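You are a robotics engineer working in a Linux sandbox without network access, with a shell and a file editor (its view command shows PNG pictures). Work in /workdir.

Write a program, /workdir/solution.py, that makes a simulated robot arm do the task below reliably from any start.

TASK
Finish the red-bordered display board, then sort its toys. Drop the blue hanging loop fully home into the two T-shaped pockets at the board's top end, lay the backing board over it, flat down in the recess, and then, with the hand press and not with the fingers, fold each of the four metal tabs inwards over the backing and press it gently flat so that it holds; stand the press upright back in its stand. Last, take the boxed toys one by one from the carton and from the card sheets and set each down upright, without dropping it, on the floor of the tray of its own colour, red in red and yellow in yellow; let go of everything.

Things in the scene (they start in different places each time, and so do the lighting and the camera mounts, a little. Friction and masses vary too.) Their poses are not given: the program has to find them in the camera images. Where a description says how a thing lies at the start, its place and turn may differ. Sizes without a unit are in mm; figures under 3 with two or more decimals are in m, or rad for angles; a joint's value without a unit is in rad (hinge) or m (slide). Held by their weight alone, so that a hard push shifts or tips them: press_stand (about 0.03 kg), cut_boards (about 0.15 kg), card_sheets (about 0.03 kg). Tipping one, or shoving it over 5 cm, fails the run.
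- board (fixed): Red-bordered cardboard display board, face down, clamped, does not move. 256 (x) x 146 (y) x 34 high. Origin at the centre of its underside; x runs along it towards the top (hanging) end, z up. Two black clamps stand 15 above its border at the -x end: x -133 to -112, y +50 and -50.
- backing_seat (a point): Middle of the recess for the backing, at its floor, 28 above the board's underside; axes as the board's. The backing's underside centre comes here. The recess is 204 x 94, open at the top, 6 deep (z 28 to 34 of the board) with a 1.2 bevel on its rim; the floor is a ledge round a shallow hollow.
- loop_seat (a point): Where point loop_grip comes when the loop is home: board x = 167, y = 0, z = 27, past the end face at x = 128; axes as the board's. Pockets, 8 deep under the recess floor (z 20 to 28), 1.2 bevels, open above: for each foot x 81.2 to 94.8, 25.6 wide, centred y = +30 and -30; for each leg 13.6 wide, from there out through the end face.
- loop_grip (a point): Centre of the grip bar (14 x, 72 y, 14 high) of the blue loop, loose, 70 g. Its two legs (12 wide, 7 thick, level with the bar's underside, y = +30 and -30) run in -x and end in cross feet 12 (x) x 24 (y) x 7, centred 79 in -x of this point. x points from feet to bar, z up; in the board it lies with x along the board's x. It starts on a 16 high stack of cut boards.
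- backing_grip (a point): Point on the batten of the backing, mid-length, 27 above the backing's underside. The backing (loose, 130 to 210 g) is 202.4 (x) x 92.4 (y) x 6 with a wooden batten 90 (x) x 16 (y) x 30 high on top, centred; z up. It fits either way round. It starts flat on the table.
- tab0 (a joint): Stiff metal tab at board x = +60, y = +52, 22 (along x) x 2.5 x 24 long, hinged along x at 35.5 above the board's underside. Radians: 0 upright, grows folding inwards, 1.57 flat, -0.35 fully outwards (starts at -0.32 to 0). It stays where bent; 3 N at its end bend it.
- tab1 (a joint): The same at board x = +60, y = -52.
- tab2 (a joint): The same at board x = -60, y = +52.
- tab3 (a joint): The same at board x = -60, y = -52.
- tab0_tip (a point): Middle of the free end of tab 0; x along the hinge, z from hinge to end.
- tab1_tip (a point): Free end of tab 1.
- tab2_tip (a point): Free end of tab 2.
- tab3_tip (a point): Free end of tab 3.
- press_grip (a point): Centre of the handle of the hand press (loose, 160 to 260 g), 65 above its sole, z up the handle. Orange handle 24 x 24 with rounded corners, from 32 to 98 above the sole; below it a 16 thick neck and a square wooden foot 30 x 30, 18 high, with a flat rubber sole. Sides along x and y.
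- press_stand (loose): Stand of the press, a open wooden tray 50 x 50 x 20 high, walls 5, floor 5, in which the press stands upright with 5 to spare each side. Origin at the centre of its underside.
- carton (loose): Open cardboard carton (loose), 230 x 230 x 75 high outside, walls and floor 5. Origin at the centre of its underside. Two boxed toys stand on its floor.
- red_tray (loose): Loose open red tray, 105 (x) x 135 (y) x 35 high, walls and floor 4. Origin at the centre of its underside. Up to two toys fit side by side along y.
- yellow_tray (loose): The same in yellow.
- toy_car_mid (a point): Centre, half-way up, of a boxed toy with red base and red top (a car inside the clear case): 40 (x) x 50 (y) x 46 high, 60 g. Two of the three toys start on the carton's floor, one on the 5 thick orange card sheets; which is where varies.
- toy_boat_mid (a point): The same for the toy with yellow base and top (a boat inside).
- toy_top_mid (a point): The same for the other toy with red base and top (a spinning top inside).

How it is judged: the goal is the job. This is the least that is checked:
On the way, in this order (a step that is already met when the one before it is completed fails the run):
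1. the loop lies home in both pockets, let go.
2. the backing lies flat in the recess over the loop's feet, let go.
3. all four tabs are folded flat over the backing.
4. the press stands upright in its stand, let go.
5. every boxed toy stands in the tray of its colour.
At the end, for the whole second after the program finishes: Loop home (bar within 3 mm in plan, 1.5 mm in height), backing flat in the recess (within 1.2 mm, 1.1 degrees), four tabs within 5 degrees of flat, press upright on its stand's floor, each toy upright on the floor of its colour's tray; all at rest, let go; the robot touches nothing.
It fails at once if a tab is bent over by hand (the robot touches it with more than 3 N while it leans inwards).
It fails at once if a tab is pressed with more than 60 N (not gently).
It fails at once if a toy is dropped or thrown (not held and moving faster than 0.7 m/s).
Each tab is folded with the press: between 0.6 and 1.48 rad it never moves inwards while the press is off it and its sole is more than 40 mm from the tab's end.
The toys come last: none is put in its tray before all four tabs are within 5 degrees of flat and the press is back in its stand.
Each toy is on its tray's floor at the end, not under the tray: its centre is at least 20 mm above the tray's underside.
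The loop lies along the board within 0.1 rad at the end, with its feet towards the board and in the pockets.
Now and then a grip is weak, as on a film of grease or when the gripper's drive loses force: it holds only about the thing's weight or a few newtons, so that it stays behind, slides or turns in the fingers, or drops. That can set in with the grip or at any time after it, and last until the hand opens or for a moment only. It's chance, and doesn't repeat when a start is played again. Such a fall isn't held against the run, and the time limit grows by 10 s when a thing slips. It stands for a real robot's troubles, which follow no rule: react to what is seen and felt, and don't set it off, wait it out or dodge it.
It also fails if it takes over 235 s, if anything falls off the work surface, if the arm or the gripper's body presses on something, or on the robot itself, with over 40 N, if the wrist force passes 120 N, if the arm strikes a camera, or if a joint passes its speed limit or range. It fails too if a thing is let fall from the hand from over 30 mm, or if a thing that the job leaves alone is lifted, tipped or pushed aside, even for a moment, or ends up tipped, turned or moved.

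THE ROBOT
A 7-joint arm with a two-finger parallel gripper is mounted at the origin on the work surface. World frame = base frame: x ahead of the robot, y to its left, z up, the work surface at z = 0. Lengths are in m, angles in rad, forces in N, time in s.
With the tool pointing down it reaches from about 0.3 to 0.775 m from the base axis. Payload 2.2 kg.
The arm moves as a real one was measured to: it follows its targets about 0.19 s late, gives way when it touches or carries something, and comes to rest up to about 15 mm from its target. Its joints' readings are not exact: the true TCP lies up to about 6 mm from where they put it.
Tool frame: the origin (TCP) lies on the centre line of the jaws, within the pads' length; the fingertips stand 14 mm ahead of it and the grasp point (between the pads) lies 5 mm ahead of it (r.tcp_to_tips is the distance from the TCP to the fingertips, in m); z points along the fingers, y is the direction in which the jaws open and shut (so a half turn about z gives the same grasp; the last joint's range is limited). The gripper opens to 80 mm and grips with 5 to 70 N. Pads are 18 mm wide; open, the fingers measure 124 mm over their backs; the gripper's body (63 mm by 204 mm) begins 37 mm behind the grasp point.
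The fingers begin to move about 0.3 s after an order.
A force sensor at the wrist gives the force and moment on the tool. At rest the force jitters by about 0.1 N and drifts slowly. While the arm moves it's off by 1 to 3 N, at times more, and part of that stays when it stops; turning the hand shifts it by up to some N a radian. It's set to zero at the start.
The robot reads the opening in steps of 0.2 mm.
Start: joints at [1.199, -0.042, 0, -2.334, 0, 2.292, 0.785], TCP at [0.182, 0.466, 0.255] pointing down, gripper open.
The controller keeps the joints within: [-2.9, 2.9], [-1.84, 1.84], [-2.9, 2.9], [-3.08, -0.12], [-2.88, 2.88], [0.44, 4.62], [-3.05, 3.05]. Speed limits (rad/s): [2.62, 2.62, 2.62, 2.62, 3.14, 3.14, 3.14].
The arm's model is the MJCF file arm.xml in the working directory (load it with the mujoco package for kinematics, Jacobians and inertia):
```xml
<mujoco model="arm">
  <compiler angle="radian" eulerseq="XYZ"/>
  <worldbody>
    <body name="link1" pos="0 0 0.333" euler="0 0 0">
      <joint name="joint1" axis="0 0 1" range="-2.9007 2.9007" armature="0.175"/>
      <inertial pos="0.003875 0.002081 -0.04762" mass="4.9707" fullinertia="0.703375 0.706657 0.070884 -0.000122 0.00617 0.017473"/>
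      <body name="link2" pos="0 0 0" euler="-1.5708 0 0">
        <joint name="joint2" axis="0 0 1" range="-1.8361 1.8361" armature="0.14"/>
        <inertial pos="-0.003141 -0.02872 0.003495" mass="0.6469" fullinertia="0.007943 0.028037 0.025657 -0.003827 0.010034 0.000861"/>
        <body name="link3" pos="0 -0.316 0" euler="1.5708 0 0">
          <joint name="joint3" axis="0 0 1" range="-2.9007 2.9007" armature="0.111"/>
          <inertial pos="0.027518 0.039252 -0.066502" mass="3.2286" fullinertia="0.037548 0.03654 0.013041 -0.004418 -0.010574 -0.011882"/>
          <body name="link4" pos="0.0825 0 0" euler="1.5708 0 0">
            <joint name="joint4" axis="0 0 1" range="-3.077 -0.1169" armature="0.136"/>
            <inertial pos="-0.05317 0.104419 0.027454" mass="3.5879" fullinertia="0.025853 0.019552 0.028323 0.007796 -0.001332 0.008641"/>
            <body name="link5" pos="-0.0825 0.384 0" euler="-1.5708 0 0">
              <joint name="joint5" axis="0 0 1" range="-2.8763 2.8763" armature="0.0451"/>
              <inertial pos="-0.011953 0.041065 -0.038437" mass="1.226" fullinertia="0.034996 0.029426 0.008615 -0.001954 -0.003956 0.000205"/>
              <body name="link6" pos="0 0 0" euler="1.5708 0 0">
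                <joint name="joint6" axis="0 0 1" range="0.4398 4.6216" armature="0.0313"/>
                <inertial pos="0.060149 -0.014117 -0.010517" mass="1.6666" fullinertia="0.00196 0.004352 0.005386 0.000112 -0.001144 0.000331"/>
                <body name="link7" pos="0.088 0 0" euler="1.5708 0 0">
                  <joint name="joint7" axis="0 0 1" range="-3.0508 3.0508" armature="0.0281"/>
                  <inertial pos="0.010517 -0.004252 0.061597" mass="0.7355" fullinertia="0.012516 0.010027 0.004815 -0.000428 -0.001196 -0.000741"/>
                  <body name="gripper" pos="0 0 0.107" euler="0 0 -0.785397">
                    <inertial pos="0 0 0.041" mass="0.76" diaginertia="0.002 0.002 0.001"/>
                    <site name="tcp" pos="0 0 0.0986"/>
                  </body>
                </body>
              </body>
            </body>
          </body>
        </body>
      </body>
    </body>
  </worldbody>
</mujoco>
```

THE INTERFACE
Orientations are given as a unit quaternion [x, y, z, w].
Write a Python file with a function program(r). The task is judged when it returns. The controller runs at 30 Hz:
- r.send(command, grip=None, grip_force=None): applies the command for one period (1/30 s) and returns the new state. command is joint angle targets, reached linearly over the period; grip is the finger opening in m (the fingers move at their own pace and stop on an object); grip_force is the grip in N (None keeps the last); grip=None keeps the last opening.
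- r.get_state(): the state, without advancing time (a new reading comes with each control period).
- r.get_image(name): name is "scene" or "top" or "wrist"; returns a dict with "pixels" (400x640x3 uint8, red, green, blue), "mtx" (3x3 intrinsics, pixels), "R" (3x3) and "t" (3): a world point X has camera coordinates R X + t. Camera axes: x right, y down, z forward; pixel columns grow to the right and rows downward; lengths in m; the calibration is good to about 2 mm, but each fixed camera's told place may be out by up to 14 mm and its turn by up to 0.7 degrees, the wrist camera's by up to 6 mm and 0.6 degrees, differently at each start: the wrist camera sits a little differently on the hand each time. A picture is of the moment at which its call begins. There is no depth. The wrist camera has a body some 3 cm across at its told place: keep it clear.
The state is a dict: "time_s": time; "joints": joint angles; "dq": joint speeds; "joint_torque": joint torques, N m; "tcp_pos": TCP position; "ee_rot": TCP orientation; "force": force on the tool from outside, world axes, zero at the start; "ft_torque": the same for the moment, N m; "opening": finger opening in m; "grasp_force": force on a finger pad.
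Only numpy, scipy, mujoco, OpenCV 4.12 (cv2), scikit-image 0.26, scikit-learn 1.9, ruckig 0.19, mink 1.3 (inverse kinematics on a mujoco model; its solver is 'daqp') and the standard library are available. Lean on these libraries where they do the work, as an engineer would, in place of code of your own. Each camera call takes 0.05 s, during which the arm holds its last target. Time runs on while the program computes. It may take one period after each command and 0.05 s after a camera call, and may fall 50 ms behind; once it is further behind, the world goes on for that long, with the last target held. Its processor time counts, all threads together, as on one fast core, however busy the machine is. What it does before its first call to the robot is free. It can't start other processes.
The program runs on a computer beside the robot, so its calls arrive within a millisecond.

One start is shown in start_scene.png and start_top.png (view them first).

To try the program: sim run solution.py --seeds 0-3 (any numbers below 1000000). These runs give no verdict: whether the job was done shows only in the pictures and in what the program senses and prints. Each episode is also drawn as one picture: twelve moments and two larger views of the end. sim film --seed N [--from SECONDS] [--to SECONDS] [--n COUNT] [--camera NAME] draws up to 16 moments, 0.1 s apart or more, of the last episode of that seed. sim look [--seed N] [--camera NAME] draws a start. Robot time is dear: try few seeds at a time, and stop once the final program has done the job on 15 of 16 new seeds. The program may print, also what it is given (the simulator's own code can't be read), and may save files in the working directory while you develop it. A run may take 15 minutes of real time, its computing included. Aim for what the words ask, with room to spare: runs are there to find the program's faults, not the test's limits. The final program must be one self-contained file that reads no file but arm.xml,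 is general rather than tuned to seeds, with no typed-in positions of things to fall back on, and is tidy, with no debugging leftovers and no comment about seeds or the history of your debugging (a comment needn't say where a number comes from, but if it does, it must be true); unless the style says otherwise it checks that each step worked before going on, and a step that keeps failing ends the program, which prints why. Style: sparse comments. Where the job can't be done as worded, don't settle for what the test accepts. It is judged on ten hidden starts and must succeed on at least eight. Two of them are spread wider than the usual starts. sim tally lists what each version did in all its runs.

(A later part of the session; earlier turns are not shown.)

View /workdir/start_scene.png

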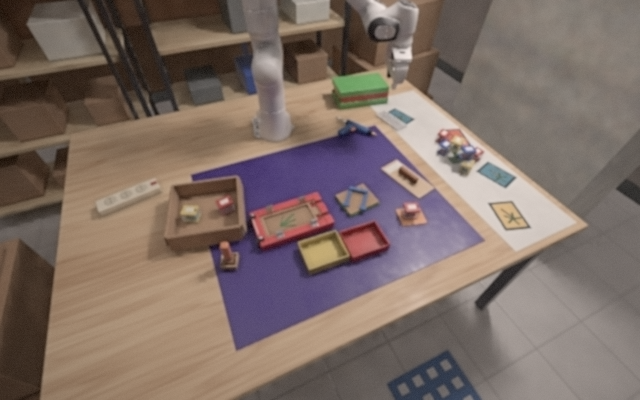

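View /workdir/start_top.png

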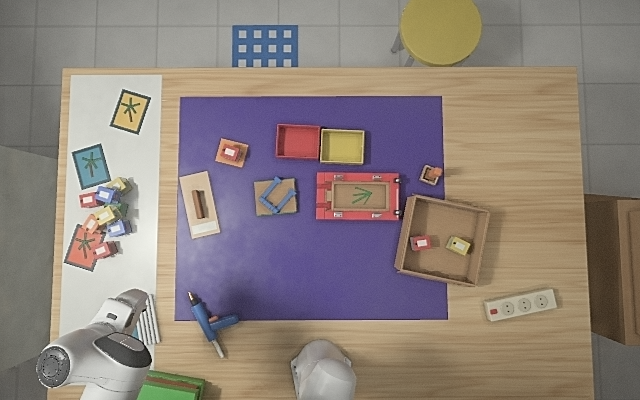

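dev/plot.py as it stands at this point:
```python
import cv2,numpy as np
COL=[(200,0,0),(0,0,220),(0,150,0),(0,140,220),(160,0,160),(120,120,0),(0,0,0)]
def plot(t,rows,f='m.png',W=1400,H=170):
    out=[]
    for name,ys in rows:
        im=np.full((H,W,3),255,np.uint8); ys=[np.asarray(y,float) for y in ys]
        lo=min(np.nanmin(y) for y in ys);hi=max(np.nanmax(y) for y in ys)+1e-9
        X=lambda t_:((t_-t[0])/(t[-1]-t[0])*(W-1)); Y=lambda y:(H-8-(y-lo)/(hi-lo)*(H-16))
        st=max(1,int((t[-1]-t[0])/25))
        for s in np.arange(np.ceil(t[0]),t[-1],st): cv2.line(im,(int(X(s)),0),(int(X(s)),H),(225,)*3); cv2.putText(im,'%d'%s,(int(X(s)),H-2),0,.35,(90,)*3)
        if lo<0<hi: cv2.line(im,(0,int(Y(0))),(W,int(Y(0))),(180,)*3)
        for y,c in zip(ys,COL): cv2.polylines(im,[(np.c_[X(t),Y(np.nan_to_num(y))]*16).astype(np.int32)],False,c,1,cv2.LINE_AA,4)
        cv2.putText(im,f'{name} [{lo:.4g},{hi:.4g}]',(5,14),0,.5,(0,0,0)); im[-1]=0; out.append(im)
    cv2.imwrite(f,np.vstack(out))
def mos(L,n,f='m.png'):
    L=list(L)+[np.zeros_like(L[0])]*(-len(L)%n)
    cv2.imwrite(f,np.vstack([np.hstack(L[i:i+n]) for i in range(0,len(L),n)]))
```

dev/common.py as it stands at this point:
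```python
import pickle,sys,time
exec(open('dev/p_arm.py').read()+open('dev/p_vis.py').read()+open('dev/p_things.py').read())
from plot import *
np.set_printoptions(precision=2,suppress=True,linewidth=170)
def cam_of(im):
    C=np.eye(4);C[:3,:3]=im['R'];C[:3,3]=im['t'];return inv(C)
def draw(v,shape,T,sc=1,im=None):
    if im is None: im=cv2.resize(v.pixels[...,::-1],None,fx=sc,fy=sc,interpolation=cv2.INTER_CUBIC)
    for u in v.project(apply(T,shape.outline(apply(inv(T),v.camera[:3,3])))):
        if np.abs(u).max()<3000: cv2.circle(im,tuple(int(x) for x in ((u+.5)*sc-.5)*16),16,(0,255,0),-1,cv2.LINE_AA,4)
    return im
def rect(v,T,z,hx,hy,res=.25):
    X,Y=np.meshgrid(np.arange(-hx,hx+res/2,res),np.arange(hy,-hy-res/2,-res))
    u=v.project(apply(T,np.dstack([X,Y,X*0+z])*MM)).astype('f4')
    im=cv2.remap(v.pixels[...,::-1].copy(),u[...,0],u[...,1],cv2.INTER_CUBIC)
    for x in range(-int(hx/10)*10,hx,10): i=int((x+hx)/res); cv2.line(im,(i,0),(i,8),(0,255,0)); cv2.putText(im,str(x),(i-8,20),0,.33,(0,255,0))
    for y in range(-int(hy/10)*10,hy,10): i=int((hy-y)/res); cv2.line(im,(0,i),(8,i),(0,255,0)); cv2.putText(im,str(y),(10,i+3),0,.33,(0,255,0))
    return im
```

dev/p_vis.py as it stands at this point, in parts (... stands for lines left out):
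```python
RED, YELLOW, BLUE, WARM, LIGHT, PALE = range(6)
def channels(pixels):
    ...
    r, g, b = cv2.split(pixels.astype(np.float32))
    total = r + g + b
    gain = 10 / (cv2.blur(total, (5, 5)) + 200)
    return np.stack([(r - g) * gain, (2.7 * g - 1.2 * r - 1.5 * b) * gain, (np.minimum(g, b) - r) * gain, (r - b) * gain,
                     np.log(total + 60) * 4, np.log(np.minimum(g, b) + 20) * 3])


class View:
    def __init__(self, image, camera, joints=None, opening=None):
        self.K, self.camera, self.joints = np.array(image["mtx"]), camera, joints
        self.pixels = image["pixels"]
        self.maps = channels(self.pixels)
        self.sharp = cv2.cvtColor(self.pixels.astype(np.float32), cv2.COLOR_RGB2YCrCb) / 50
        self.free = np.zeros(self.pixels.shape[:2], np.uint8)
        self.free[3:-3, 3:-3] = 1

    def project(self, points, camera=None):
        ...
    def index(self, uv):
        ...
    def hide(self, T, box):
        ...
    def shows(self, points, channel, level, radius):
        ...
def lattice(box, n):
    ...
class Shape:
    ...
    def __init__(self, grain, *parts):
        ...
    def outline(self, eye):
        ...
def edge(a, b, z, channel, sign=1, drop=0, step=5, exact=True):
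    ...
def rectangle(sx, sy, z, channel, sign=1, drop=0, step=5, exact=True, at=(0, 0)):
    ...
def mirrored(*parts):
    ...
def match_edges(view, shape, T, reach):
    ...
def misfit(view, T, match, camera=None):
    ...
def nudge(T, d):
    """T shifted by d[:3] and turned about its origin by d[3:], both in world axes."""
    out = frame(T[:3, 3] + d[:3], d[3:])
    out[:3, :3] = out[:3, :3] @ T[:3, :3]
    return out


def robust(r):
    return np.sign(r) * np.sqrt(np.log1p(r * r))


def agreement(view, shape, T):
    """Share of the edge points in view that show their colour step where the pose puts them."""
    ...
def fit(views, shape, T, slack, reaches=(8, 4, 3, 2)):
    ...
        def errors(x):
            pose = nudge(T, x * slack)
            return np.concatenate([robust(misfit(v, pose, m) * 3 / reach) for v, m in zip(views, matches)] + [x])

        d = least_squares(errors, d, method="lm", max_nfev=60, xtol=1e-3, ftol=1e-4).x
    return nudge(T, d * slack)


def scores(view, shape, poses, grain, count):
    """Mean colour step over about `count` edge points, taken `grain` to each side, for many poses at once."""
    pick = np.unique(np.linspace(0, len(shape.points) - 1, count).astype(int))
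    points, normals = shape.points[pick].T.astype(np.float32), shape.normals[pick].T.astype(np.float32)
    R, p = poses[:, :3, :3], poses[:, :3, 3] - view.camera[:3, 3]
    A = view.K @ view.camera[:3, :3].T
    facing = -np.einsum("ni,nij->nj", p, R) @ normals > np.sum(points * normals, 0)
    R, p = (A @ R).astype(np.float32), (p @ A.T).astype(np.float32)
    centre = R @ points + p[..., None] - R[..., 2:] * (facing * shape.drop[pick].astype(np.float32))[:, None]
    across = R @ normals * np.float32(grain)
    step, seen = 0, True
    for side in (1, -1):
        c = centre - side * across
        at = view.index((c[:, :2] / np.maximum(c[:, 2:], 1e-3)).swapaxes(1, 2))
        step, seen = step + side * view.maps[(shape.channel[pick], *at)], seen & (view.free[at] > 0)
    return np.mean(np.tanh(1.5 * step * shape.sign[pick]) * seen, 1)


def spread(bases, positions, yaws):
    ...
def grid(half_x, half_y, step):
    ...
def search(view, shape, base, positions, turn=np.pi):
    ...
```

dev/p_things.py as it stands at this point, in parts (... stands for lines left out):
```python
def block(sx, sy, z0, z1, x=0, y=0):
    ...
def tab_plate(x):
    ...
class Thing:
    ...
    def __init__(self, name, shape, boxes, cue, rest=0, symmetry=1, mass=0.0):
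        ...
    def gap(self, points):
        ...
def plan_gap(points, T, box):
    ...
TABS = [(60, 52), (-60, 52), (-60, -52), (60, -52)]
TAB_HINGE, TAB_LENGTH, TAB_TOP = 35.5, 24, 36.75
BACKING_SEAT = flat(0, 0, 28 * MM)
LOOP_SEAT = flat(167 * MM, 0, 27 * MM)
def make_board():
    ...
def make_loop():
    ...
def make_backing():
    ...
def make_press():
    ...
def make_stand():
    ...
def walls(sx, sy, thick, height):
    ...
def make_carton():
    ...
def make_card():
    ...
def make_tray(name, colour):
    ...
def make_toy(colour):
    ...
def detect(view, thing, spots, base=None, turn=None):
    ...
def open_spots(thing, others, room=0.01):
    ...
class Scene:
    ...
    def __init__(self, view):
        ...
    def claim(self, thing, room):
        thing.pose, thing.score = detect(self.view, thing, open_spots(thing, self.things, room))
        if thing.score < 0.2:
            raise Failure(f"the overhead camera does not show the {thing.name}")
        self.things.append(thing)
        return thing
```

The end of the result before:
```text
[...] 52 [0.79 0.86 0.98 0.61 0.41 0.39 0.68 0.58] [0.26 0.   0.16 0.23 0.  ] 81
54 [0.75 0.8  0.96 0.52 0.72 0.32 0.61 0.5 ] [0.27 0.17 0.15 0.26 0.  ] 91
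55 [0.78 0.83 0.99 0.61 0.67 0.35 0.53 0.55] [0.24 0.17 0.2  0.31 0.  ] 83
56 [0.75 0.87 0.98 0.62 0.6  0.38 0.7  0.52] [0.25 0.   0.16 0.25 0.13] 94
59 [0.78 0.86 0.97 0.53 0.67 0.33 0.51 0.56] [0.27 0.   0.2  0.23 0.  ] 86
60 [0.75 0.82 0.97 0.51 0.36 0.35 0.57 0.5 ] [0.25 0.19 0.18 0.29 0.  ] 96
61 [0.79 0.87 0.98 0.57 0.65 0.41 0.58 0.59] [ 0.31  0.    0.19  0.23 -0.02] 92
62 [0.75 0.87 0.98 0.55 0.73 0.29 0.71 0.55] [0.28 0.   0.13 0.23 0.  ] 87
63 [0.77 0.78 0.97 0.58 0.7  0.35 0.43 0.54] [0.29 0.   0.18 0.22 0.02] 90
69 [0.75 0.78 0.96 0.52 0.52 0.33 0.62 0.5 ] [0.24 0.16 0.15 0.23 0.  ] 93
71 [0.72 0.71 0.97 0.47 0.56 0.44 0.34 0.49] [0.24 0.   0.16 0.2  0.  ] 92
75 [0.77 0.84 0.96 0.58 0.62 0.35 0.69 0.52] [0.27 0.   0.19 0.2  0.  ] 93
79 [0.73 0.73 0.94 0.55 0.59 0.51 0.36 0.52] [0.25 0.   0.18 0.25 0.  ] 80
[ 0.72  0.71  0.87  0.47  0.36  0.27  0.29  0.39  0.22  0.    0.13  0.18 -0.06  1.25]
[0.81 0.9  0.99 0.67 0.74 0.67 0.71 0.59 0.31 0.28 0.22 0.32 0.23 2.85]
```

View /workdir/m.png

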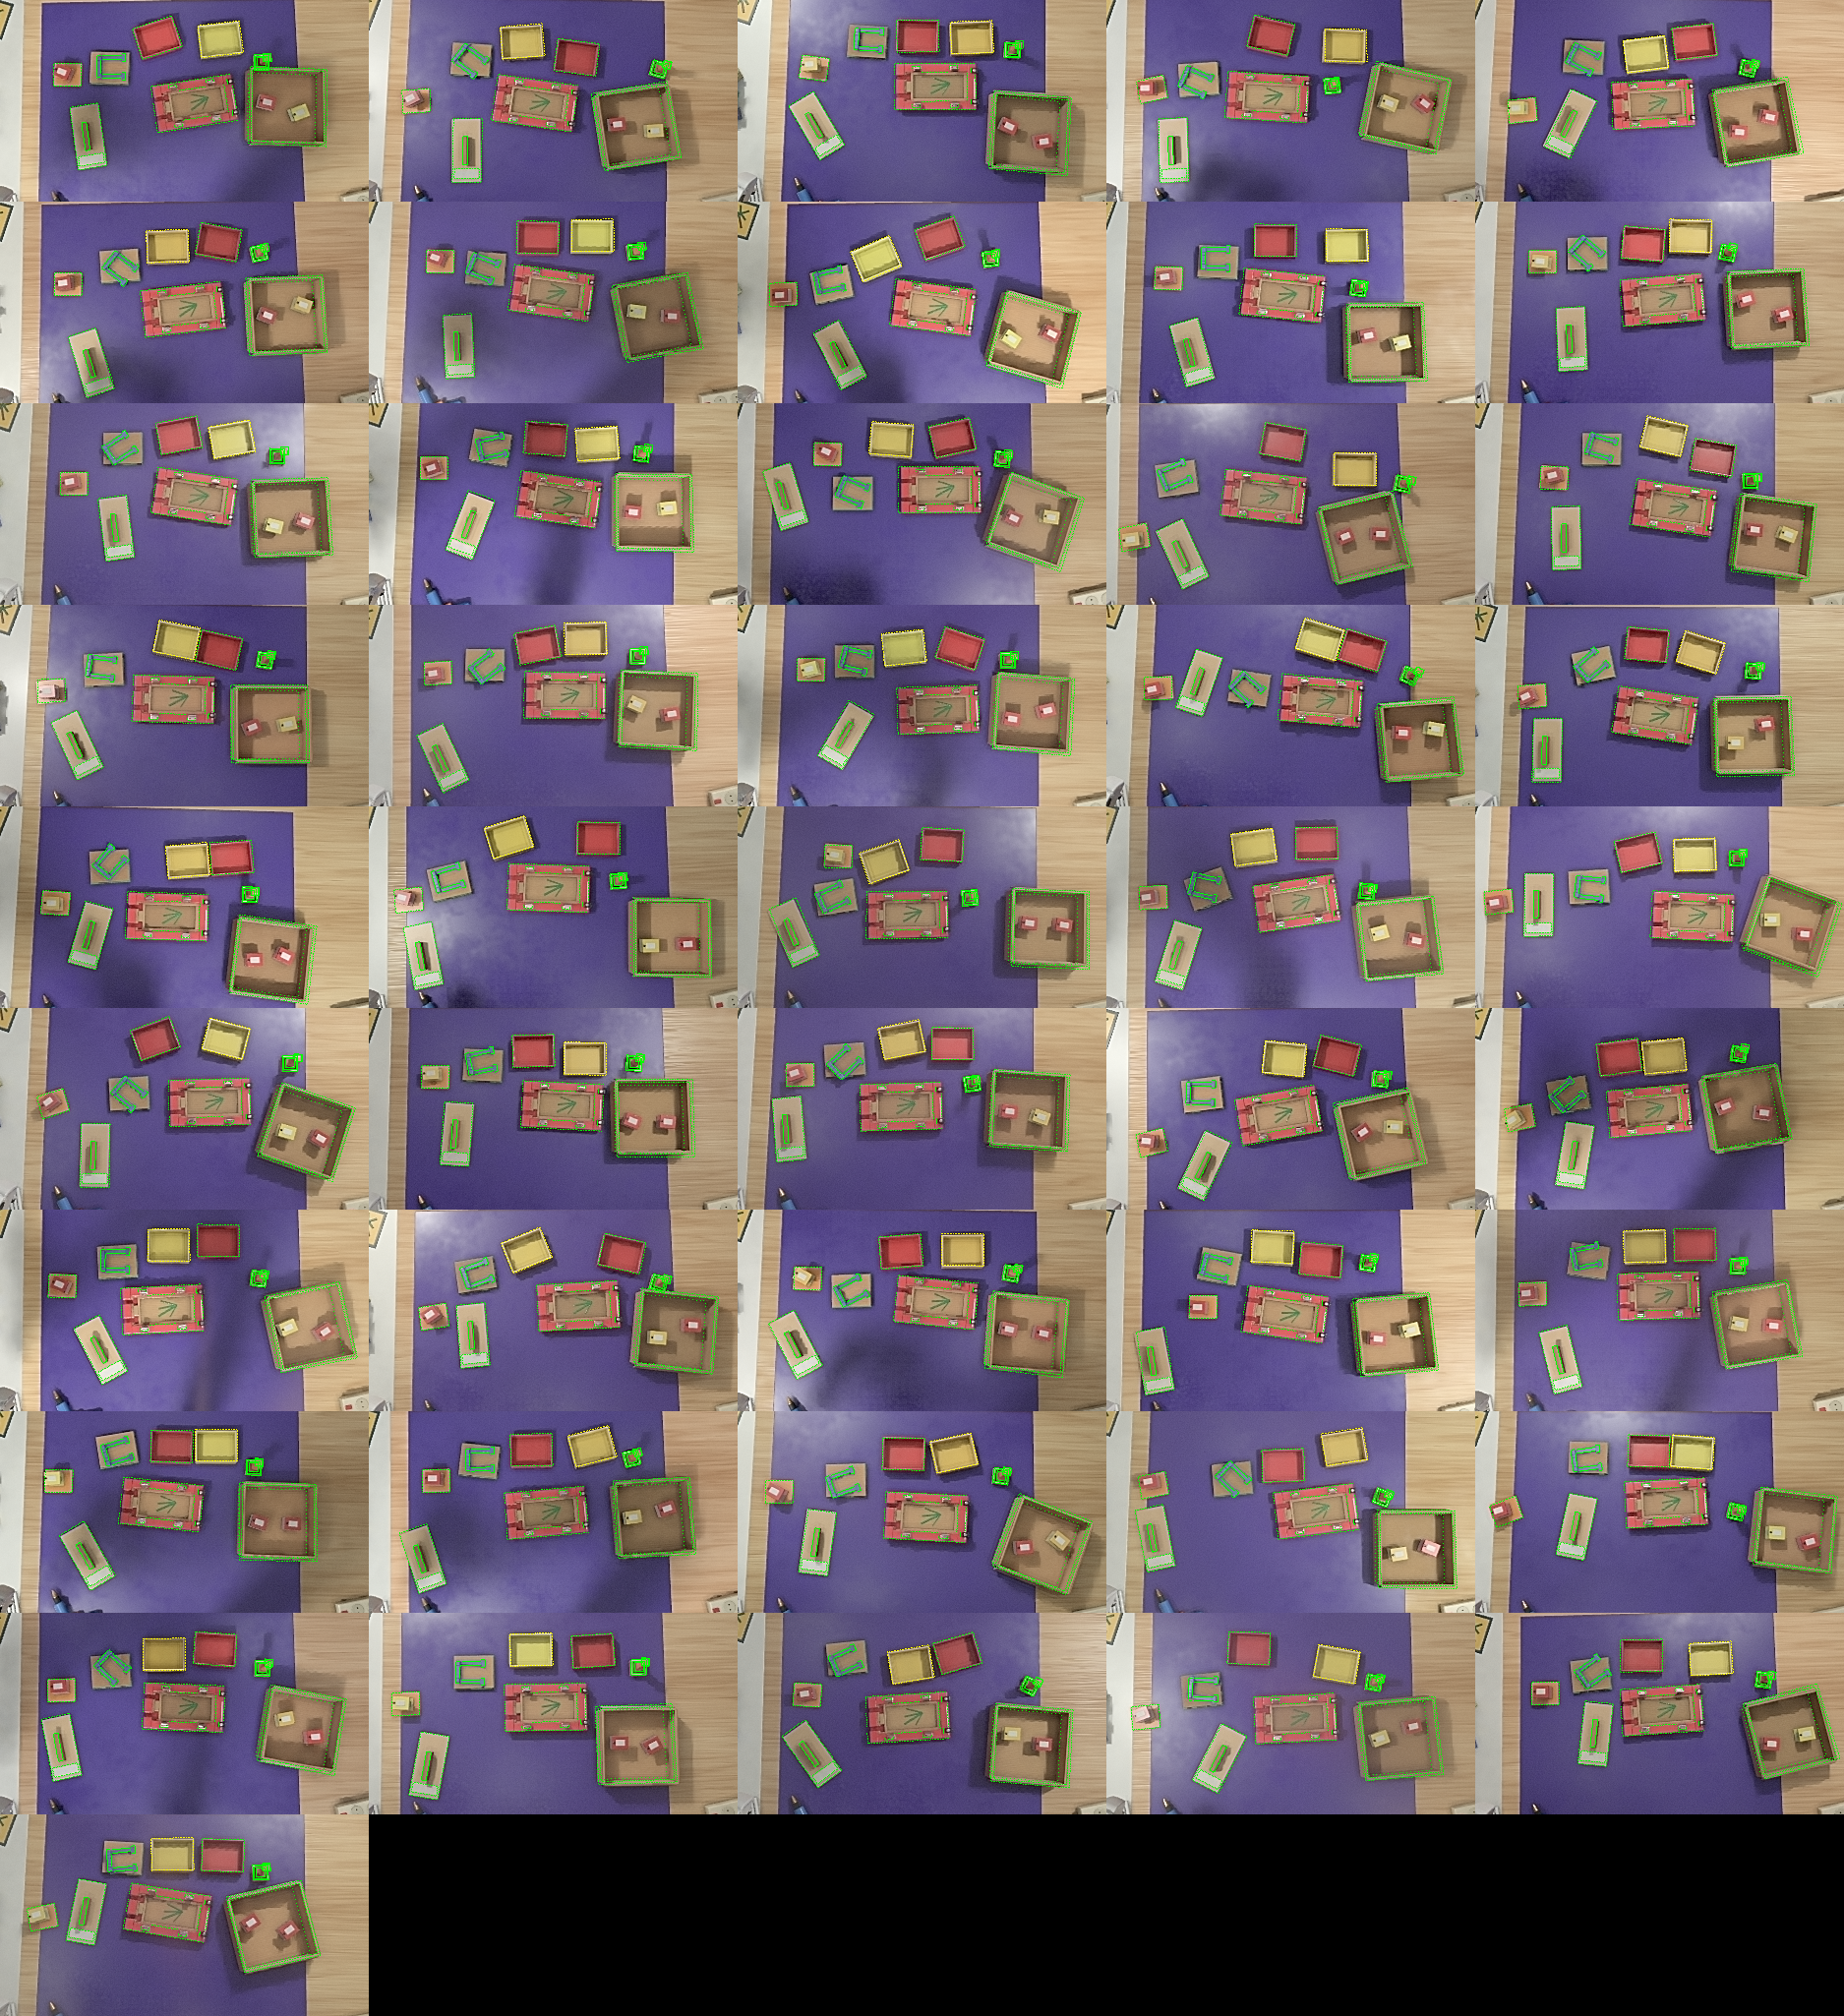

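```bash
cd /workdir; python - <<'E'
s=open('dev/p_vis.py').read()
i=s.index('def nudge');j=s.index('def robust')
s=s[:i]+s[j:]
i=s.index('def fit(');j=s.index('def scores')
s=s[:i]+'''def fit(view, shape, T, slack, axes=None, reaches=(8, 4, 3, 2)):
    """Refine a pose on the edges; `slack` is its expected error (mm, degrees) along and about the frame `axes`."""
    axes = frame(T[:3, 3]) if axes is None else axes
    local, slack = inv(axes) @ T, np.r_[np.multiply(slack[:3], MM), np.radians(slack[3:])]

    def pose(x):
        return axes @ frame(*np.split(x * slack, 2)) @ local

    x = np.zeros(6)
    for reach in reaches:
        match = match_edges(view, shape, pose(x), reach)
        x = least_squares(lambda x: np.r_[robust(misfit(view, pose(x), match) * 3 / reach), x], x,
                          method="lm", max_nfev=60, xtol=1e-3, ftol=1e-4).x
    return pose(x)


'''+s[j:]
s=s.replace('def __init__(self, image, camera, joints=None, opening=None):\n        self.K, self.camera, self.joints = np.array(image["mtx"]), camera, joints','def __init__(self, image, camera=None):\n        self.K = np.array(image["mtx"], float)\n        self.camera = told_camera(image) if camera is None else camera')
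s=s.replace('''class View:''','''def told_camera(image):
    T = frame(image["t"])
    T[:3, :3] = image["R"]
    return inv(T)


class View:''')
open('dev/p_vis.py','w').write(s)
s=open('dev/p_things.py').read()
s=s.replace("thing.score < 0.2","thing.score < 0.15")
open('dev/p_things.py','w').write(s)
E
cat > dev/p_job.py <<'E'


# ---------------------------------------------------------------- the job

PADS = 5 * MM
BODY = block(63, 204, -90, -32)
ON_TABLE = (5, 5, 0, 0, 0, 5)
FIRM = (0.7, 0.3, 0.5, 0.2, 0.3, 0.3)
LOOSE = (5, 0.3, 5, 0.3, 6, 0.5)


def finger_boxes(opening):
    half = opening / MM / 2
    return [b for s in (1, -1) for b in (block(20, 13, -3, 14, 0, s * (half + 6.5)), block(22, 23, -35, -3, 0, s * (half + 11.5)))]


def cloud(box):
    """Points about a centimetre apart on the bottom and top of a box."""
    axes = [np.linspace(lo, hi, 2 + int((hi - lo) / 0.012)) for lo, hi in box.T[:2]] + [box[:, 2]]
    return np.stack(np.meshgrid(*axes), -1).reshape(-1, 3)


def grasp(z, yaw, x=0, y=0):
    """Tool pose in a thing's frame that puts the middle of the pads at x, y, z (mm)."""
    return hand((x * MM, y * MM, z * MM + PADS), yaw)


class Job:
    def __init__(self, robot):
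        self.robot, self.arm = robot, Arm(robot)
        self.mount = inv(self.arm.pose) @ told_camera(robot.get_image("wrist"))
        self.scene = Scene(View(robot.get_image("top")))
        self.held = None
        self.arm.watch = self.feel

    def say(self, text):
        print(f"{self.arm.time:6.1f} s  {text}")

    # ------------------------------------------------------------ seeing

    def snap(self):
        state = self.arm.state = self.robot.get_state()
        tool = self.arm.pose
        view = View(self.robot.get_image("wrist"), tool @ self.mount)
        view.joints, view.tool = state["joints"], tool
        for box in finger_boxes(state["opening"]):
            view.hide(tool, box + np.array([[-2], [2]]) * MM)
        return view

    def look(self, point, distance, yaw, tilt=(0, 0)):
        T = hand((0, 0, 0), yaw, tilt)
        T[:3, 3] = point - apply(T @ self.mount, (0, 0, distance))
        T[:2, 3] *= min(1, 0.73 / np.linalg.norm(T[:2, 3]))
        self.travel(T)
        self.arm.settle(1.5 * MM, 0.4)
        return self.snap()

    def calibrate(self):
        """Find the joint offsets, the wrist camera's mount and the board together from five views of the board."""
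        arm, board = self.arm, self.scene.board
        rough, along, seen = board.pose, yaw_of(board.pose), []
        for distance, turn, tilt in ((0.34, 0, (0, 0)), (0.23, -0.5, (0, 0.25)), (0.27, -1.57, (0.35, 0)),
                                     (0.25, -1.57, (-0.3, -0.2)), (0.25, -3.1, (0, 0))):
            view = self.look(apply(board.pose, 0.034 * UP), distance, along + turn, tilt)
            guess = detect(view, board, board.pose[:2, 3] + grid(0.04, 0.04, 0.008), flat(0, 0, 0, along), 0.1)[0]
            pose = fit(view, board.shape, guess, (8, 8, 8, 1.5, 1.5, 3), reaches=(12, 8, 4, 3, 2))
            if agreement(view, board.shape, pose) > 0.6:
                seen.append((view, match_edges(view, board.shape, pose, 2)))
                board.pose = flat(*pose[:2, 3], 0, yaw_of(pose))
        if len(seen) < 4:
            raise Failure("the wrist camera does not show the board clearly")
        prior = np.r_[[0.004] * 4, [0.008] * 3, [0.003] * 3, [0.006] * 3, 0.02, 0.02, 0.05]

        def unpack(x):
            x = x * prior
            return x[:7], self.mount @ frame(x[7:10], x[10:13]), board.pose @ flat(x[13], x[14], 0, x[15])

        def errors(x):
            offsets, mount, pose = unpack(x)
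            return np.concatenate([misfit(v, pose, m, arm.fk(v.joints + offsets) @ mount) for v, m in seen])

        x = least_squares(lambda x: np.r_[0.3 * errors(x), x], np.zeros(16), method="lm").x
        x = least_squares(lambda x: np.r_[0.5 * robust(2 * errors(x)), x], x, method="lm", ftol=1e-5).x
        residual = np.median(np.abs(errors(x)))
        if residual > 1:
            raise Failure("the views of the board do not agree")
        arm.offsets, self.mount, board.pose = unpack(x)
        arm.rebase()
        shift = frame((board.pose - rough)[:3, 3])
        self.scene.view.camera = shift @ self.scene.view.camera
        for thing in self.scene.things[1:]:
            thing.pose = shift @ thing.pose
        self.say(f"calibrated to {residual:.2f} px")
        DBG('cal', x * prior * 1e3, shift[:3, 3] * 1e3)

    def refine(self, view, thing, around=0.02, turn=0.35):
        """Update the pose of a thing that stands about where it is thought to; returns whether it was seen clearly."""
        spots = thing.pose[:2, 3] + grid(around, around, thing.shape.grain)
        pose = detect(view, thing, spots, flat(0, 0, thing.pose[2, 3], yaw_of(thing.pose)), turn)[0]
        pose = fit(view, thing.shape, pose, ON_TABLE)
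        share = agreement(view, thing.shape, pose)
        DBG('refine', thing.name, share, (pose - thing.pose)[:3, 3] * 1e3, view=view, shape=thing.shape, T=pose)
        if share > 0.45:
            thing.pose = pose
        return share > 0.45

    def sight(self, thing, yaw, distance, **limits):
        """Look at a thing, from other sides too if glare hides it."""
        for turn, farther in ((0, 0), (0.7, 0.04), (-0.7, 0.08)):
            middle = apply(thing.pose, np.mean([np.min(thing.boxes, (0, 1)), np.max(thing.boxes, (0, 1))], 0))
            view = self.look(middle, distance + farther, yaw + turn)
            if self.refine(view, thing, **limits):
                return view
        raise Failure(f"the wrist camera does not show the {thing.name}")

    # ------------------------------------------------------------ moving

    def clash(self, tools, opening, load=None, skip=(), margin=4 * MM):
        """How far the hand and its load (thing, pose in hand) would have to rise at these poses to clear the things."""
        camera = self.mount[:3, 3] + np.array([[-0.018], [0.018]])
        points = [cloud(box) for box in [BODY, camera] + finger_boxes(opening)]
        if load:
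            points += [apply(load[1], cloud(box)) for box in load[0].boxes]
        points = np.vstack([apply(T, np.vstack(points)) for T in tools])
        rise = -points[:, 2].min()
        for thing in self.scene.things:
            if thing in skip or (load and thing is load[0]):
                continue
            for box in thing.boxes:
                top = apply(thing.pose, lattice(box, 2))[:, 2].max()
                low = points[points[:, 2] < top - rise]
                low = low[plan_gap(low, thing.pose, box) < margin]
                rise = max(rise, top - low[:, 2].min(initial=top - rise))
        return rise

    def travel(self, T, speed=0.45, stop=True):
        """Go over everything in the way to T, or to the lowest clear pose above it."""
        arm = self.arm
        start, end = arm.coordinates(arm.goal), arm.coordinates(T)
        path = [hand((*x[:2], 0), x[3], x[4:]) for x in np.linspace(start, end, 3 + int(
            (np.linalg.norm((end - start)[:2]) + 0.1 * abs(end[3] - start[3])) / 0.025))]
        load = self.held and (self.held, self.in_hand)
        level = self.clash(path, max(arm.grip, arm.state["opening"]), load, margin=0.014) + (0.011 if load else 0.02)
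        if start[2] < level - 2 * MM:
            arm.move(raised(arm.goal, level - start[2]), 0.3, blend=3 * MM)
        arm.move(raised(T, max(0, level - end[2])), speed)

    def easiest(self, options, cost=lambda option: 0):
        """The option (tool pose first) that needs the least turning of the hand, within the last joint's range."""
        def effort(option):
            x = self.arm.coordinates(option[0])
            beyond = abs(x[3] - np.arctan2(x[1], x[0]) - np.pi / 4) > 2.8
            return abs(x[3] - self.arm.plan.current_position[3]) + 100 * beyond + cost(option)
        return min(options, key=effort)

    # ------------------------------------------------------------ holding

    def feel(self):
        if self.held and abs(self.arm.state["opening"] - self.width) > 4 * MM:
            raise Slip(f"the {self.held.name} left the fingers")

    def take(self, thing, tool, width, spare=0.016):
        arm = self.arm
        arm.grip = width + spare
        self.travel(tool)
        arm.fingers(arm.grip)
        arm.move(raised(tool, 0.012), 0.25, blend=4 * MM)
        rest = arm.state["force"][2]
        if arm.move(tool, 0.08, until=lambda: arm.state["force"][2] - rest > 12):
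            raise Slip(f"the fingers bumped on the way to the {thing.name}")
        arm.settle()
        arm.grip_force = 60.0
        arm.fingers(0.0)
        DBG('closed', thing.name, arm.state["opening"], arm.state["grasp_force"])
        if abs(arm.state["opening"] - width) > 3 * MM:
            raise Slip(f"the fingers missed the {thing.name}")
        self.held, self.width, self.in_hand = thing, arm.state["opening"], inv(arm.pose) @ thing.pose
        self.inspect()
        arm.payload = 0.1 + thing.mass
        arm.move(raised(tool, 0.008), 0.1)
        arm.wait(0.1)
        self.inspect()

    def inspect(self):
        view, thing = self.snap(), self.held
        expected = view.tool @ self.in_hand
        for slack in (FIRM, LOOSE):
            pose = fit(view, thing.shape, expected, slack, view.tool, (14, 8, 4, 3, 2))
            d = inv(view.tool) @ pose @ inv(self.in_hand)
            DBG('inspect', thing.name, agreement(view, thing.shape, pose), d[:3, 3] * 1e3,
                Rotation.from_matrix(d[:3, :3]).as_rotvec() * 57.3, **(dict(view=view, shape=thing.shape, T=pose) if slack is FIRM else {}))
        return view

    def tool_for(self, pose):
        return pose @ inv(self.in_hand)

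    def set_down(self, pose, hover, force):
        """Carry the held thing to `pose` and seat it; returns how far above it the thing has stopped."""
        arm = self.arm
        self.travel(self.tool_for(pose), 0.35)
        arm.move(raised(self.tool_for(pose), hover), 0.2)
        arm.settle(0.4 * MM)
        view = self.inspect()
        if self.held in (self.scene.loop, self.scene.backing):
            b = self.scene.board
            for box in self.held.boxes:
                view.hide(view.tool @ self.in_hand, box)
            p = fit(view, b.shape, b.pose, (1, 1, 0, 0, 0, 0.2), reaches=(4, 3, 2))
            DBG('board', agreement(view, b.shape, p), (inv(b.pose) @ p)[:3, 3] * 1e3, yaw_of(inv(b.pose) @ p) * 57.3, view=view, shape=b.shape, T=p)
        rest = arm.mean_force(2)
        bumped = arm.move(self.tool_for(pose), 0.03, until=lambda: arm.state["force"][2] - rest[2] > 8)
        arm.bear_down(force, 0.4)
        f = arm.mean_force(5) - rest
        miss = inv(pose) @ arm.pose @ self.in_hand
        DBG('seated', bumped, miss[:3, 3] * 1e3, f)
        arm.bear_down(0, 0.2)
        return miss[2, 3]

    def release(self, spare=0.016):
        arm, thing = self.arm, self.held
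        thing.pose, self.held, arm.payload = arm.pose @ self.in_hand, None, 0.1
        arm.fingers(self.width + spare)

    # ------------------------------------------------------------ steps

    def place_loop(self):
        loop, board = self.scene.loop, self.scene.board
        home = board.pose @ LOOP_SEAT
        grip = self.easiest([(loop.pose @ g, g) for g in (grasp(4, np.pi / 2), grasp(4, -np.pi / 2))])[1]
        self.sight(loop, yaw_of(loop.pose @ grip), 0.21)
        self.take(loop, loop.pose @ grip, 0.014)
        self.set_down(home, 0.018, 6)
        self.release()
        view = self.look(apply(home, (-0.04, 0, 0)), 0.2, yaw_of(self.arm.goal))
        p = fit(view, loop.shape, home, (3, 3, 3, 3, 3, 3))
        DBG('loop', agreement(view, loop.shape, p), (inv(home) @ p)[:3, 3] * 1e3, Rotation.from_matrix((inv(home) @ p)[:3, :3]).as_rotvec() * 57.3, view=view, shape=loop.shape, T=p)

    def place_backing(self):
        backing, board = self.scene.backing, self.scene.board
        grips = [(backing.pose @ grasp(23, a), grasp(23, a), a) for a in (np.pi, 0)]
        grip = self.easiest(grips, lambda option: 0 if option[2] else 4)[1]
        self.sight(backing, yaw_of(backing.pose @ grip), 0.31)
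        self.take(backing, backing.pose @ grip, 0.016)
        homes = [board.pose @ BACKING_SEAT @ flat(0, 0, 0, a) for a in (0, np.pi)]
        home = self.easiest([(self.tool_for(h), h) for h in homes])[1]
        self.set_down(home, 0.011, 8)
        self.release()
        view = self.look(apply(home, (0, 0, 0)), 0.24, yaw_of(board.pose) - np.pi / 2)
        p = fit(view, backing.shape, home, (3, 3, 3, 3, 3, 3))
        DBG('backing', agreement(view, backing.shape, p), (inv(home) @ p)[:3, 3] * 1e3, Rotation.from_matrix((inv(home) @ p)[:3, :3]).as_rotvec() * 57.3, view=view, shape=backing.shape, T=p)

    def fold(self, x, y):
        """Sweep the press's foot over the tab from outside, then press the tab flat."""
        arm, side = self.arm, np.sign(y)

        def at(out, up):
            return self.tool_for(self.scene.board.pose @ flat(x * MM, side * out * MM, up * MM, self.press_turn))

        self.travel(at(82, 52), 0.3)
        arm.move(at(82, 52), 0.15)
        self.inspect()
        rest = arm.mean_force(2)
        for out, up, speed in ((66, 51, 0.06), (50, 48, 0.04), (39, 43, 0.04), (36, TAB_TOP + 1, 0.03)):
            arm.move(at(out, up), speed, blend=1.5 * MM)
        arm.bear_down(12, 0.5)
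        f = arm.mean_force(6) - rest
        miss = inv(at(36, TAB_TOP)) @ arm.pose
        DBG('pressed', miss[:3, 3] * 1e3, f)
        self.inspect()
        arm.bear_down(0, 0.2)

    def fold_tabs(self):
        scene, press = self.scene, self.scene.press
        self.sight(scene.stand, self.arm.plan.current_position[3], 0.24, turn=np.pi / 4)
        press.pose = raised(scene.stand.pose, press.rest)
        grips = [(press.pose @ grasp(67, a),) for a in np.arange(4) * np.pi / 2]
        tool = self.easiest(grips, lambda g: 100 * (self.clash(g, 0.04, skip=[press]) > 0))[0]
        home = press.pose
        self.take(press, tool, 0.024)
        turn = yaw_of(inv(self.arm.goal @ self.in_hand) @ self.arm.goal)
        self.press_turn = self.easiest([(self.tool_for(scene.board.pose @ flat(0, 0, 0.05, a - turn)), a - turn) for a in (0, np.pi)])[1]
        for x, y in sorted(TABS, key=lambda t: (t[0], -t[0] * t[1])):
            self.fold(x, y)
        self.set_down(home, 0.02, 3)
        self.release()

    def find_toy(self, view, spots):
        options = [make_toy(colour) for colour in (RED, YELLOW)]
        for toy in options:
            toy.pose, toy.score = detect(view, toy, spots)
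        toy = max(options, key=lambda option: option.score)
        DBG('toy', toy.name, [t.score for t in options])
        self.scene.things.append(toy)
        return toy

    def sort_toys(self):
        scene = self.scene
        for tray in scene.trays.values():
            self.sight(tray, 0, 0.25)
        view = self.sight(scene.carton, 0, 0.36, turn=0.1)
        toys = []
        for _ in range(2):
            spots = apply(scene.carton.pose, np.c_[grid(0.09, 0.09, 0.006), np.zeros(31 ** 2)])[:, :2]
            for toy in toys:
                spots = spots[toy.gap(spots) > 0.02]
            toys.append(self.find_toy(view, spots))
        slots = {RED: [-29, 29], YELLOW: [0]}
        for k in range(3):
            if k == 2:
                view = self.look(apply(scene.card.pose, 0.04 * UP), 0.22, 1.57)
                toys.append(self.find_toy(view, scene.card.pose[:2, 3] + grid(0.04, 0.04, 0.005)))
                scene.card.boxes = [block(75, 90, 0, 5)]
            toy = toys[k]
            grip = self.easiest([(toy.pose @ grasp(38, a), grasp(38, a)) for a in (np.pi / 2, -np.pi / 2)])[1]
            self.sight(toy, yaw_of(toy.pose @ grip), 0.18)
            DBG('clash', self.clash([toy.pose @ grip], 0.056, skip=[toy]))
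            self.take(toy, toy.pose @ grip, 0.04)
            y = slots[toy.colour].pop()
            homes = [scene.trays[toy.colour].pose @ flat(0, y * MM, 4 * MM, a) for a in (0, np.pi)]
            home = self.easiest([(self.tool_for(h), h) for h in homes])[1]
            DBG('clash', self.clash([self.tool_for(home)], 0.056, skip=[toy]))
            self.set_down(home, 0.008, 3)
            self.release()
        self.look(scene.trays[RED].pose[:3, 3], 0.3, 0)

    def run(self):
        self.calibrate()
        for step in (self.place_loop, self.place_backing, self.fold_tabs, self.sort_toys):
            step()
            self.say(step.__name__)


def program(r):
    try:
        Job(r).run()
    except Failure as reason:
        print(f"stopped: {reason}")
E
cat > dev/p_dbg.py <<'E'


import pickle, traceback, hashlib
np.set_printoptions(precision=2, suppress=True, linewidth=170)
_L = dict(log=[], ims=[], dbg=[], t=0)
def DBG(*a, view=None, shape=None, T=None):
    txt = '%6.1f ' % _L['t'] + ' '.join('%.3f' % x if isinstance(x, float) else str(x) for x in a)
    if view is not None:
        txt += ' #%d' % len(_L['dbg'])
        _L['dbg'].append((txt, len(_L['ims']) - 1, view.camera.copy(), getattr(view, 'tool', None), T, view.project(apply(T, shape.outline(apply(inv(T), view.camera[:3, 3]))))))
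    _L.setdefault('txt', []).append(txt)
_program = program
def program(r):
    class W:
        def get_state(s): return r.get_state()
        def get_image(s, n):
            st = r.get_state(); im = r.get_image(n); _L['ims'].append(dict(im, s=st, n=n)); _L['t'] = st['time_s']; return im
        def send(s, c, **k):
            st = r.send(c, **k); _L['log'].append((c, st, k)); _L['t'] = st['time_s']; return st
    _say = Job.say
    Job.say = lambda s, t: (_say(s, t), DBG('>>', t))
    try:
        _program(W())
    except Exception:
        traceback.print_exc()
    name = 'data/run_%s' % hashlib.md5(np.round(_L['ims'][0]['mtx'], 3).tobytes()).hexdigest()[:4]
    print(name)
    pickle.dump(_L, open(name + '.pkl', 'wb')); open(name + '.txt', 'w').write('\n'.join(_L.get('txt', [])) + '\n')
E
cat > dev/go.sh <<'E'
cd /workdir; cat dev/p_arm.py dev/p_vis.py dev/p_things.py dev/p_job.py dev/p_dbg.py > dev/dbg.py; sim run dev/dbg.py --seeds $1
E
cat > dev/show.py <<'E'
import pickle,sys,cv2,numpy as np
from plot import *
L=pickle.load(open(f'data/run_{sys.argv[1]}.pkl','rb'));out=[]
for k in map(int,sys.argv[2].split(',')):
    txt,i,cam,tool,T,uv=L['dbg'][k];im=L['ims'][i]['pixels'][...,::-1].copy()
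    for u in uv:
        if np.abs(u).max()<3000: cv2.circle(im,tuple(int(x) for x in u*16),20,(0,255,0),-1,cv2.LINE_AA,4)
    cv2.putText(im,f'#{k}'+txt[:40],(5,15),0,.5,(0,0,0),2);out.append(im)
mos(out,3)
E
time bash dev/go.sh 0; cat data/run_*.txt
```

```text
seed 0: ran (98.15 s, 2.02 s of it while the program computed)
  peaks (forces smoothed over 0.04 s; joint_speed as a share of its limit): {'wrist_N': 8.36, 'joint_speed': 0.6}
  printed:
       9.3 s  calibrated to 0.17 px
      19.7 s  place_loop
      32.7 s  place_backing
      60.3 s  fold_tabs
      96.8 s  sort_toys
    data/run_5a0b
seed 0 drawn, picture: /workdir/pics/film_4_0.png
1 run
   9.3 >> calibrated to 0.17 px
   9.3 cal [  0.02   0.76   2.36  -2.74   7.67 -11.58  -1.98  -2.82  -3.57   1.54   2.5    6.8    1.87  -1.25   5.83  -0.03] [-7.78 -3.77  0.  ]
  11.1 refine loop 0.994 [-2.55  3.81  0.  ] #0
  13.4 closed loop 0.013 59.999
  13.4 inspect loop 1.000 [ 0.02 -0.    0.45] [ 0.12  0.03 -0.31] #1
  13.4 inspect loop 1.000 [-0.15  0.    0.88] [ 0.07  0.26 -0.31]
  13.9 inspect loop 1.000 [-0.02 -0.    0.48] [ 0.12  0.04 -0.32] #2
  13.9 inspect loop 1.000 [-0.31  0.    1.1 ] [ 0.07  0.42 -0.38]
  16.2 inspect loop 0.780 [ 0.54 -0.   -0.89] [-0.05 -0.09 -0.21] #3
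  16.2 inspect loop 0.775 [ 0.98 -0.   -2.03] [ 0.05 -0.83 -0.26]
  16.2 board 1.000 [-0.09  0.22  0.  ] 0.027 #4
  17.6 seated False [ 0.    0.71 -0.81] [ 0.3  -0.06  3.04]
  19.7 loop 0.788 [-0.3   0.41 -0.59] [-0.61  1.39  0.15] #5
  19.7 >> place_loop
  22.5 refine backing 0.877 [-3.71  1.06  0.  ] #6
  25.0 closed backing 0.016 59.997
  25.0 inspect backing 0.857 [0.52 0.05 0.78] [-0.03 -0.04 -0.13] #7
  25.0 inspect backing 0.845 [0.51 0.01 0.83] [-0.09 -0.01 -0.13]
  25.5 inspect backing 0.857 [0.51 0.02 0.76] [-0.02 -0.   -0.13] #8
  25.5 inspect backing 0.845 [ 0.5  -0.01  0.8 ] [-0.07  0.03 -0.14]
  28.6 inspect backing 0.500 [ 0.44 -0.05  0.95] [ 0.05  0.07 -0.08] #9
  28.6 inspect backing 0.512 [ 0.42 -0.05  1.  ] [ 0.06  0.12 -0.07]
  28.6 board 0.810 [ 0.35 -0.12  0.  ] -0.049 #10
  29.8 seated False [0.27 0.14 0.02] [-0.06  0.14  5.62]
  32.7 backing 0.447 [0.51 0.47 0.94] [ 1.4  -0.13  0.11] #11
  32.7 >> place_backing
  34.4 refine stand 0.679 [2.18 5.16 0.  ] #12
  36.6 closed press 0.024 59.931
  36.6 inspect press 0.676 [ 0.16 -0.07 -0.7 ] [ 0.05  0.05 -0.2 ] #13
  36.6 inspect press 0.700 [ 3.87 -0.08 -3.17] [ 0.07  1.95 -0.21]
  37.1 inspect press 0.622 [-0.09 -0.38 -0.06] [ 0.19 -0.01 -0.16] #14
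  37.1 inspect press 0.650 [ 1.71 -0.25 -4.22] [0.22 4.94 0.04]
  39.8 inspect press 0.459 [-0.14  0.24  0.08] [-0.1  -0.02 -0.04] #15
  39.8 inspect press 0.450 [1.85 0.07 2.45] [-0.09  1.6  -0.31]
  42.0 pressed [-0.08  3.92  5.8 ] [ 2.89 -0.87  5.08]
  42.0 inspect press 0.750 [1.9  0.19 0.13] [-0.07  0.28 -0.05] #16
  42.0 inspect press 0.737 [ 2.94  0.17 -2.91] [-0.11  0.64 -0.12]
  44.1 inspect press 0.575 [1.71 0.54 0.2 ] [-0.23  0.27  0.04] #17
  44.1 inspect press 0.526 [ 1.47  0.05 -3.25] [-0.04  2.42 -0.08]
  46.3 pressed [-0.14  0.6   4.85] [ 1.76 -0.8   3.17]
  46.3 inspect press 0.684 [1.69 0.31 0.23] [-0.11  0.26 -0.14] #18
  46.3 inspect press 0.725 [-1.99  0.09  7.17] [-0.07  1.12 -0.12]
  48.4 inspect press 0.650 [1.79 0.49 0.07] [-0.25  0.28  0.09] #19
  48.4 inspect press 0.474 [ 2.77 -0.04 -3.98] [-0.    1.21  0.21]
  50.6 pressed [0.52 0.91 5.38] [1.39 0.07 3.27]
  50.6 inspect press 0.658 [1.52 0.22 0.43] [-0.07  0.24 -0.25] #20
  50.6 inspect press 0.725 [-2.1   0.22  7.6 ] [-0.16  0.9  -0.04]
  52.7 inspect press 0.632 [1.55 0.64 0.08] [-0.25  0.25  0.04] #21
  52.7 inspect press 0.550 [-0.92 -0.06  2.7 ] [ 0.11  1.99 -0.17]
  54.9 pressed [0.29 3.27 6.77] [-0.78  0.23 11.59]
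  54.9 inspect press 0.658 [1.34 0.44 0.26] [-0.18  0.22 -0.02] #22
  54.9 inspect press 0.725 [-2.27  0.28  6.99] [-0.22  1.16 -0.07]
  58.1 inspect press 0.500 [ 1.36 -0.5   0.25] [ 0.22  0.2  -0.05] #23
  58.1 inspect press 0.595 [ 4.17 -0.21 -9.24] [ 0.23  1.82 -0.27]
  59.6 seated False [-0.91  0.05 -1.94] [ 0.17 -0.21  0.14]
  60.3 >> fold_tabs
  62.3 refine red tray 0.969 [-1.69  6.26  0.  ] #24
  63.4 refine yellow tray 1.000 [0.81 6.7  0.  ] #25
  64.8 refine carton 0.584 [3.27 1.93 0.  ] #26
  64.8 toy red toy [np.float64(0.9003126221867592), np.float64(0.8565535540954674)]
  64.8 toy yellow toy [np.float64(0.19052332889850454), np.float64(0.8565535540954674)]
  66.7 refine red toy 1.000 [0.03 0.27 0.  ] #27
  66.7 clash -0.005
  69.0 closed red toy 0.040 59.999
  69.0 inspect red toy 0.862 [1.54 0.15 0.32] [-0.02 -0.07  0.13] #28
  69.0 inspect red toy 0.852 [ 0.55  0.11 -0.9 ] [-0.01 -8.84  0.1 ]
  69.5 inspect red toy 0.828 [1.42 0.14 0.42] [-0.04 -0.05  0.17] #29
  69.5 inspect red toy 0.852 [ 0.73  0.11 -1.13] [ 0.02 -9.26  0.07]
  69.5 clash -0.015
  72.9 inspect red toy 0.793 [1.66 0.09 0.17] [-0.02 -0.06  0.05] #30
  72.9 inspect red toy 0.793 [ 1.55  0.01 -0.62] [-0.03 -3.39  0.34]
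  74.0 seated False [0.24 0.22 0.27] [ 0.08 -0.29  1.76]
  77.1 refine yellow toy 1.000 [ 0.23 -0.19  0.  ] #31
  77.1 clash -0.005
  79.4 closed yellow toy 0.040 60.000
  79.4 inspect yellow toy 0.862 [ 0.99 -0.03  0.65] [ 0.01 -0.08  0.05] #32
  79.4 inspect yellow toy 0.862 [0.63 0.03 0.7 ] [ 0.08 -3.69 -0.32]
  79.8 inspect yellow toy 0.759 [ 1.53 -0.04  0.67] [ 0.02 -0.1   0.  ] #33
  79.8 inspect yellow toy 0.793 [ 0.65 -0.04  0.24] [ 0.02 -5.33 -0.2 ]
  79.8 clash -0.015
  82.6 inspect yellow toy 0.759 [ 1.5  -0.12  0.69] [-0.   -0.07  0.01] #34
  82.6 inspect yellow toy 0.724 [ 1.7  -0.11  0.88] [-0.02  1.06  0.06]
  83.7 seated False [0.42 0.21 0.54] [-0.13  0.02  1.51]
  86.7 toy red toy [np.float64(0.9193114236125148), np.float64(0.31451767541148296)]
  87.5 refine red toy 1.000 [0.29 0.08 0.  ] #35
  87.5 clash -0.029
  89.7 closed red toy 0.040 60.000
  89.7 inspect red toy 0.846 [1.09 0.13 0.04] [-0.04 -0.02  0.08] #36
  89.7 inspect red toy 0.759 [ 2.5  -0.17 -1.24] [-0.01  0.26 -0.05]
  90.2 inspect red toy 0.828 [1.22 0.11 0.14] [-0.04 -0.02  0.14] #37
  90.2 inspect red toy 0.759 [ 2.38 -0.18 -1.21] [-0.02 -0.09 -0.05]
  90.2 clash -0.015
  92.9 inspect red toy 0.160 [-0.24 -0.31 -0.05] [-0.01  0.01 -0.06] #38
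  92.9 inspect red toy 0.517 [ 0.   -0.16  4.16] [ 0.   -1.67  0.06]
  93.9 seated True [1.04 0.18 5.44] [-0.52 -0.06  1.74]
  96.8 >> sort_toys

real	2m21.172s
user	0m0.047s
sys	0m0.008s
```

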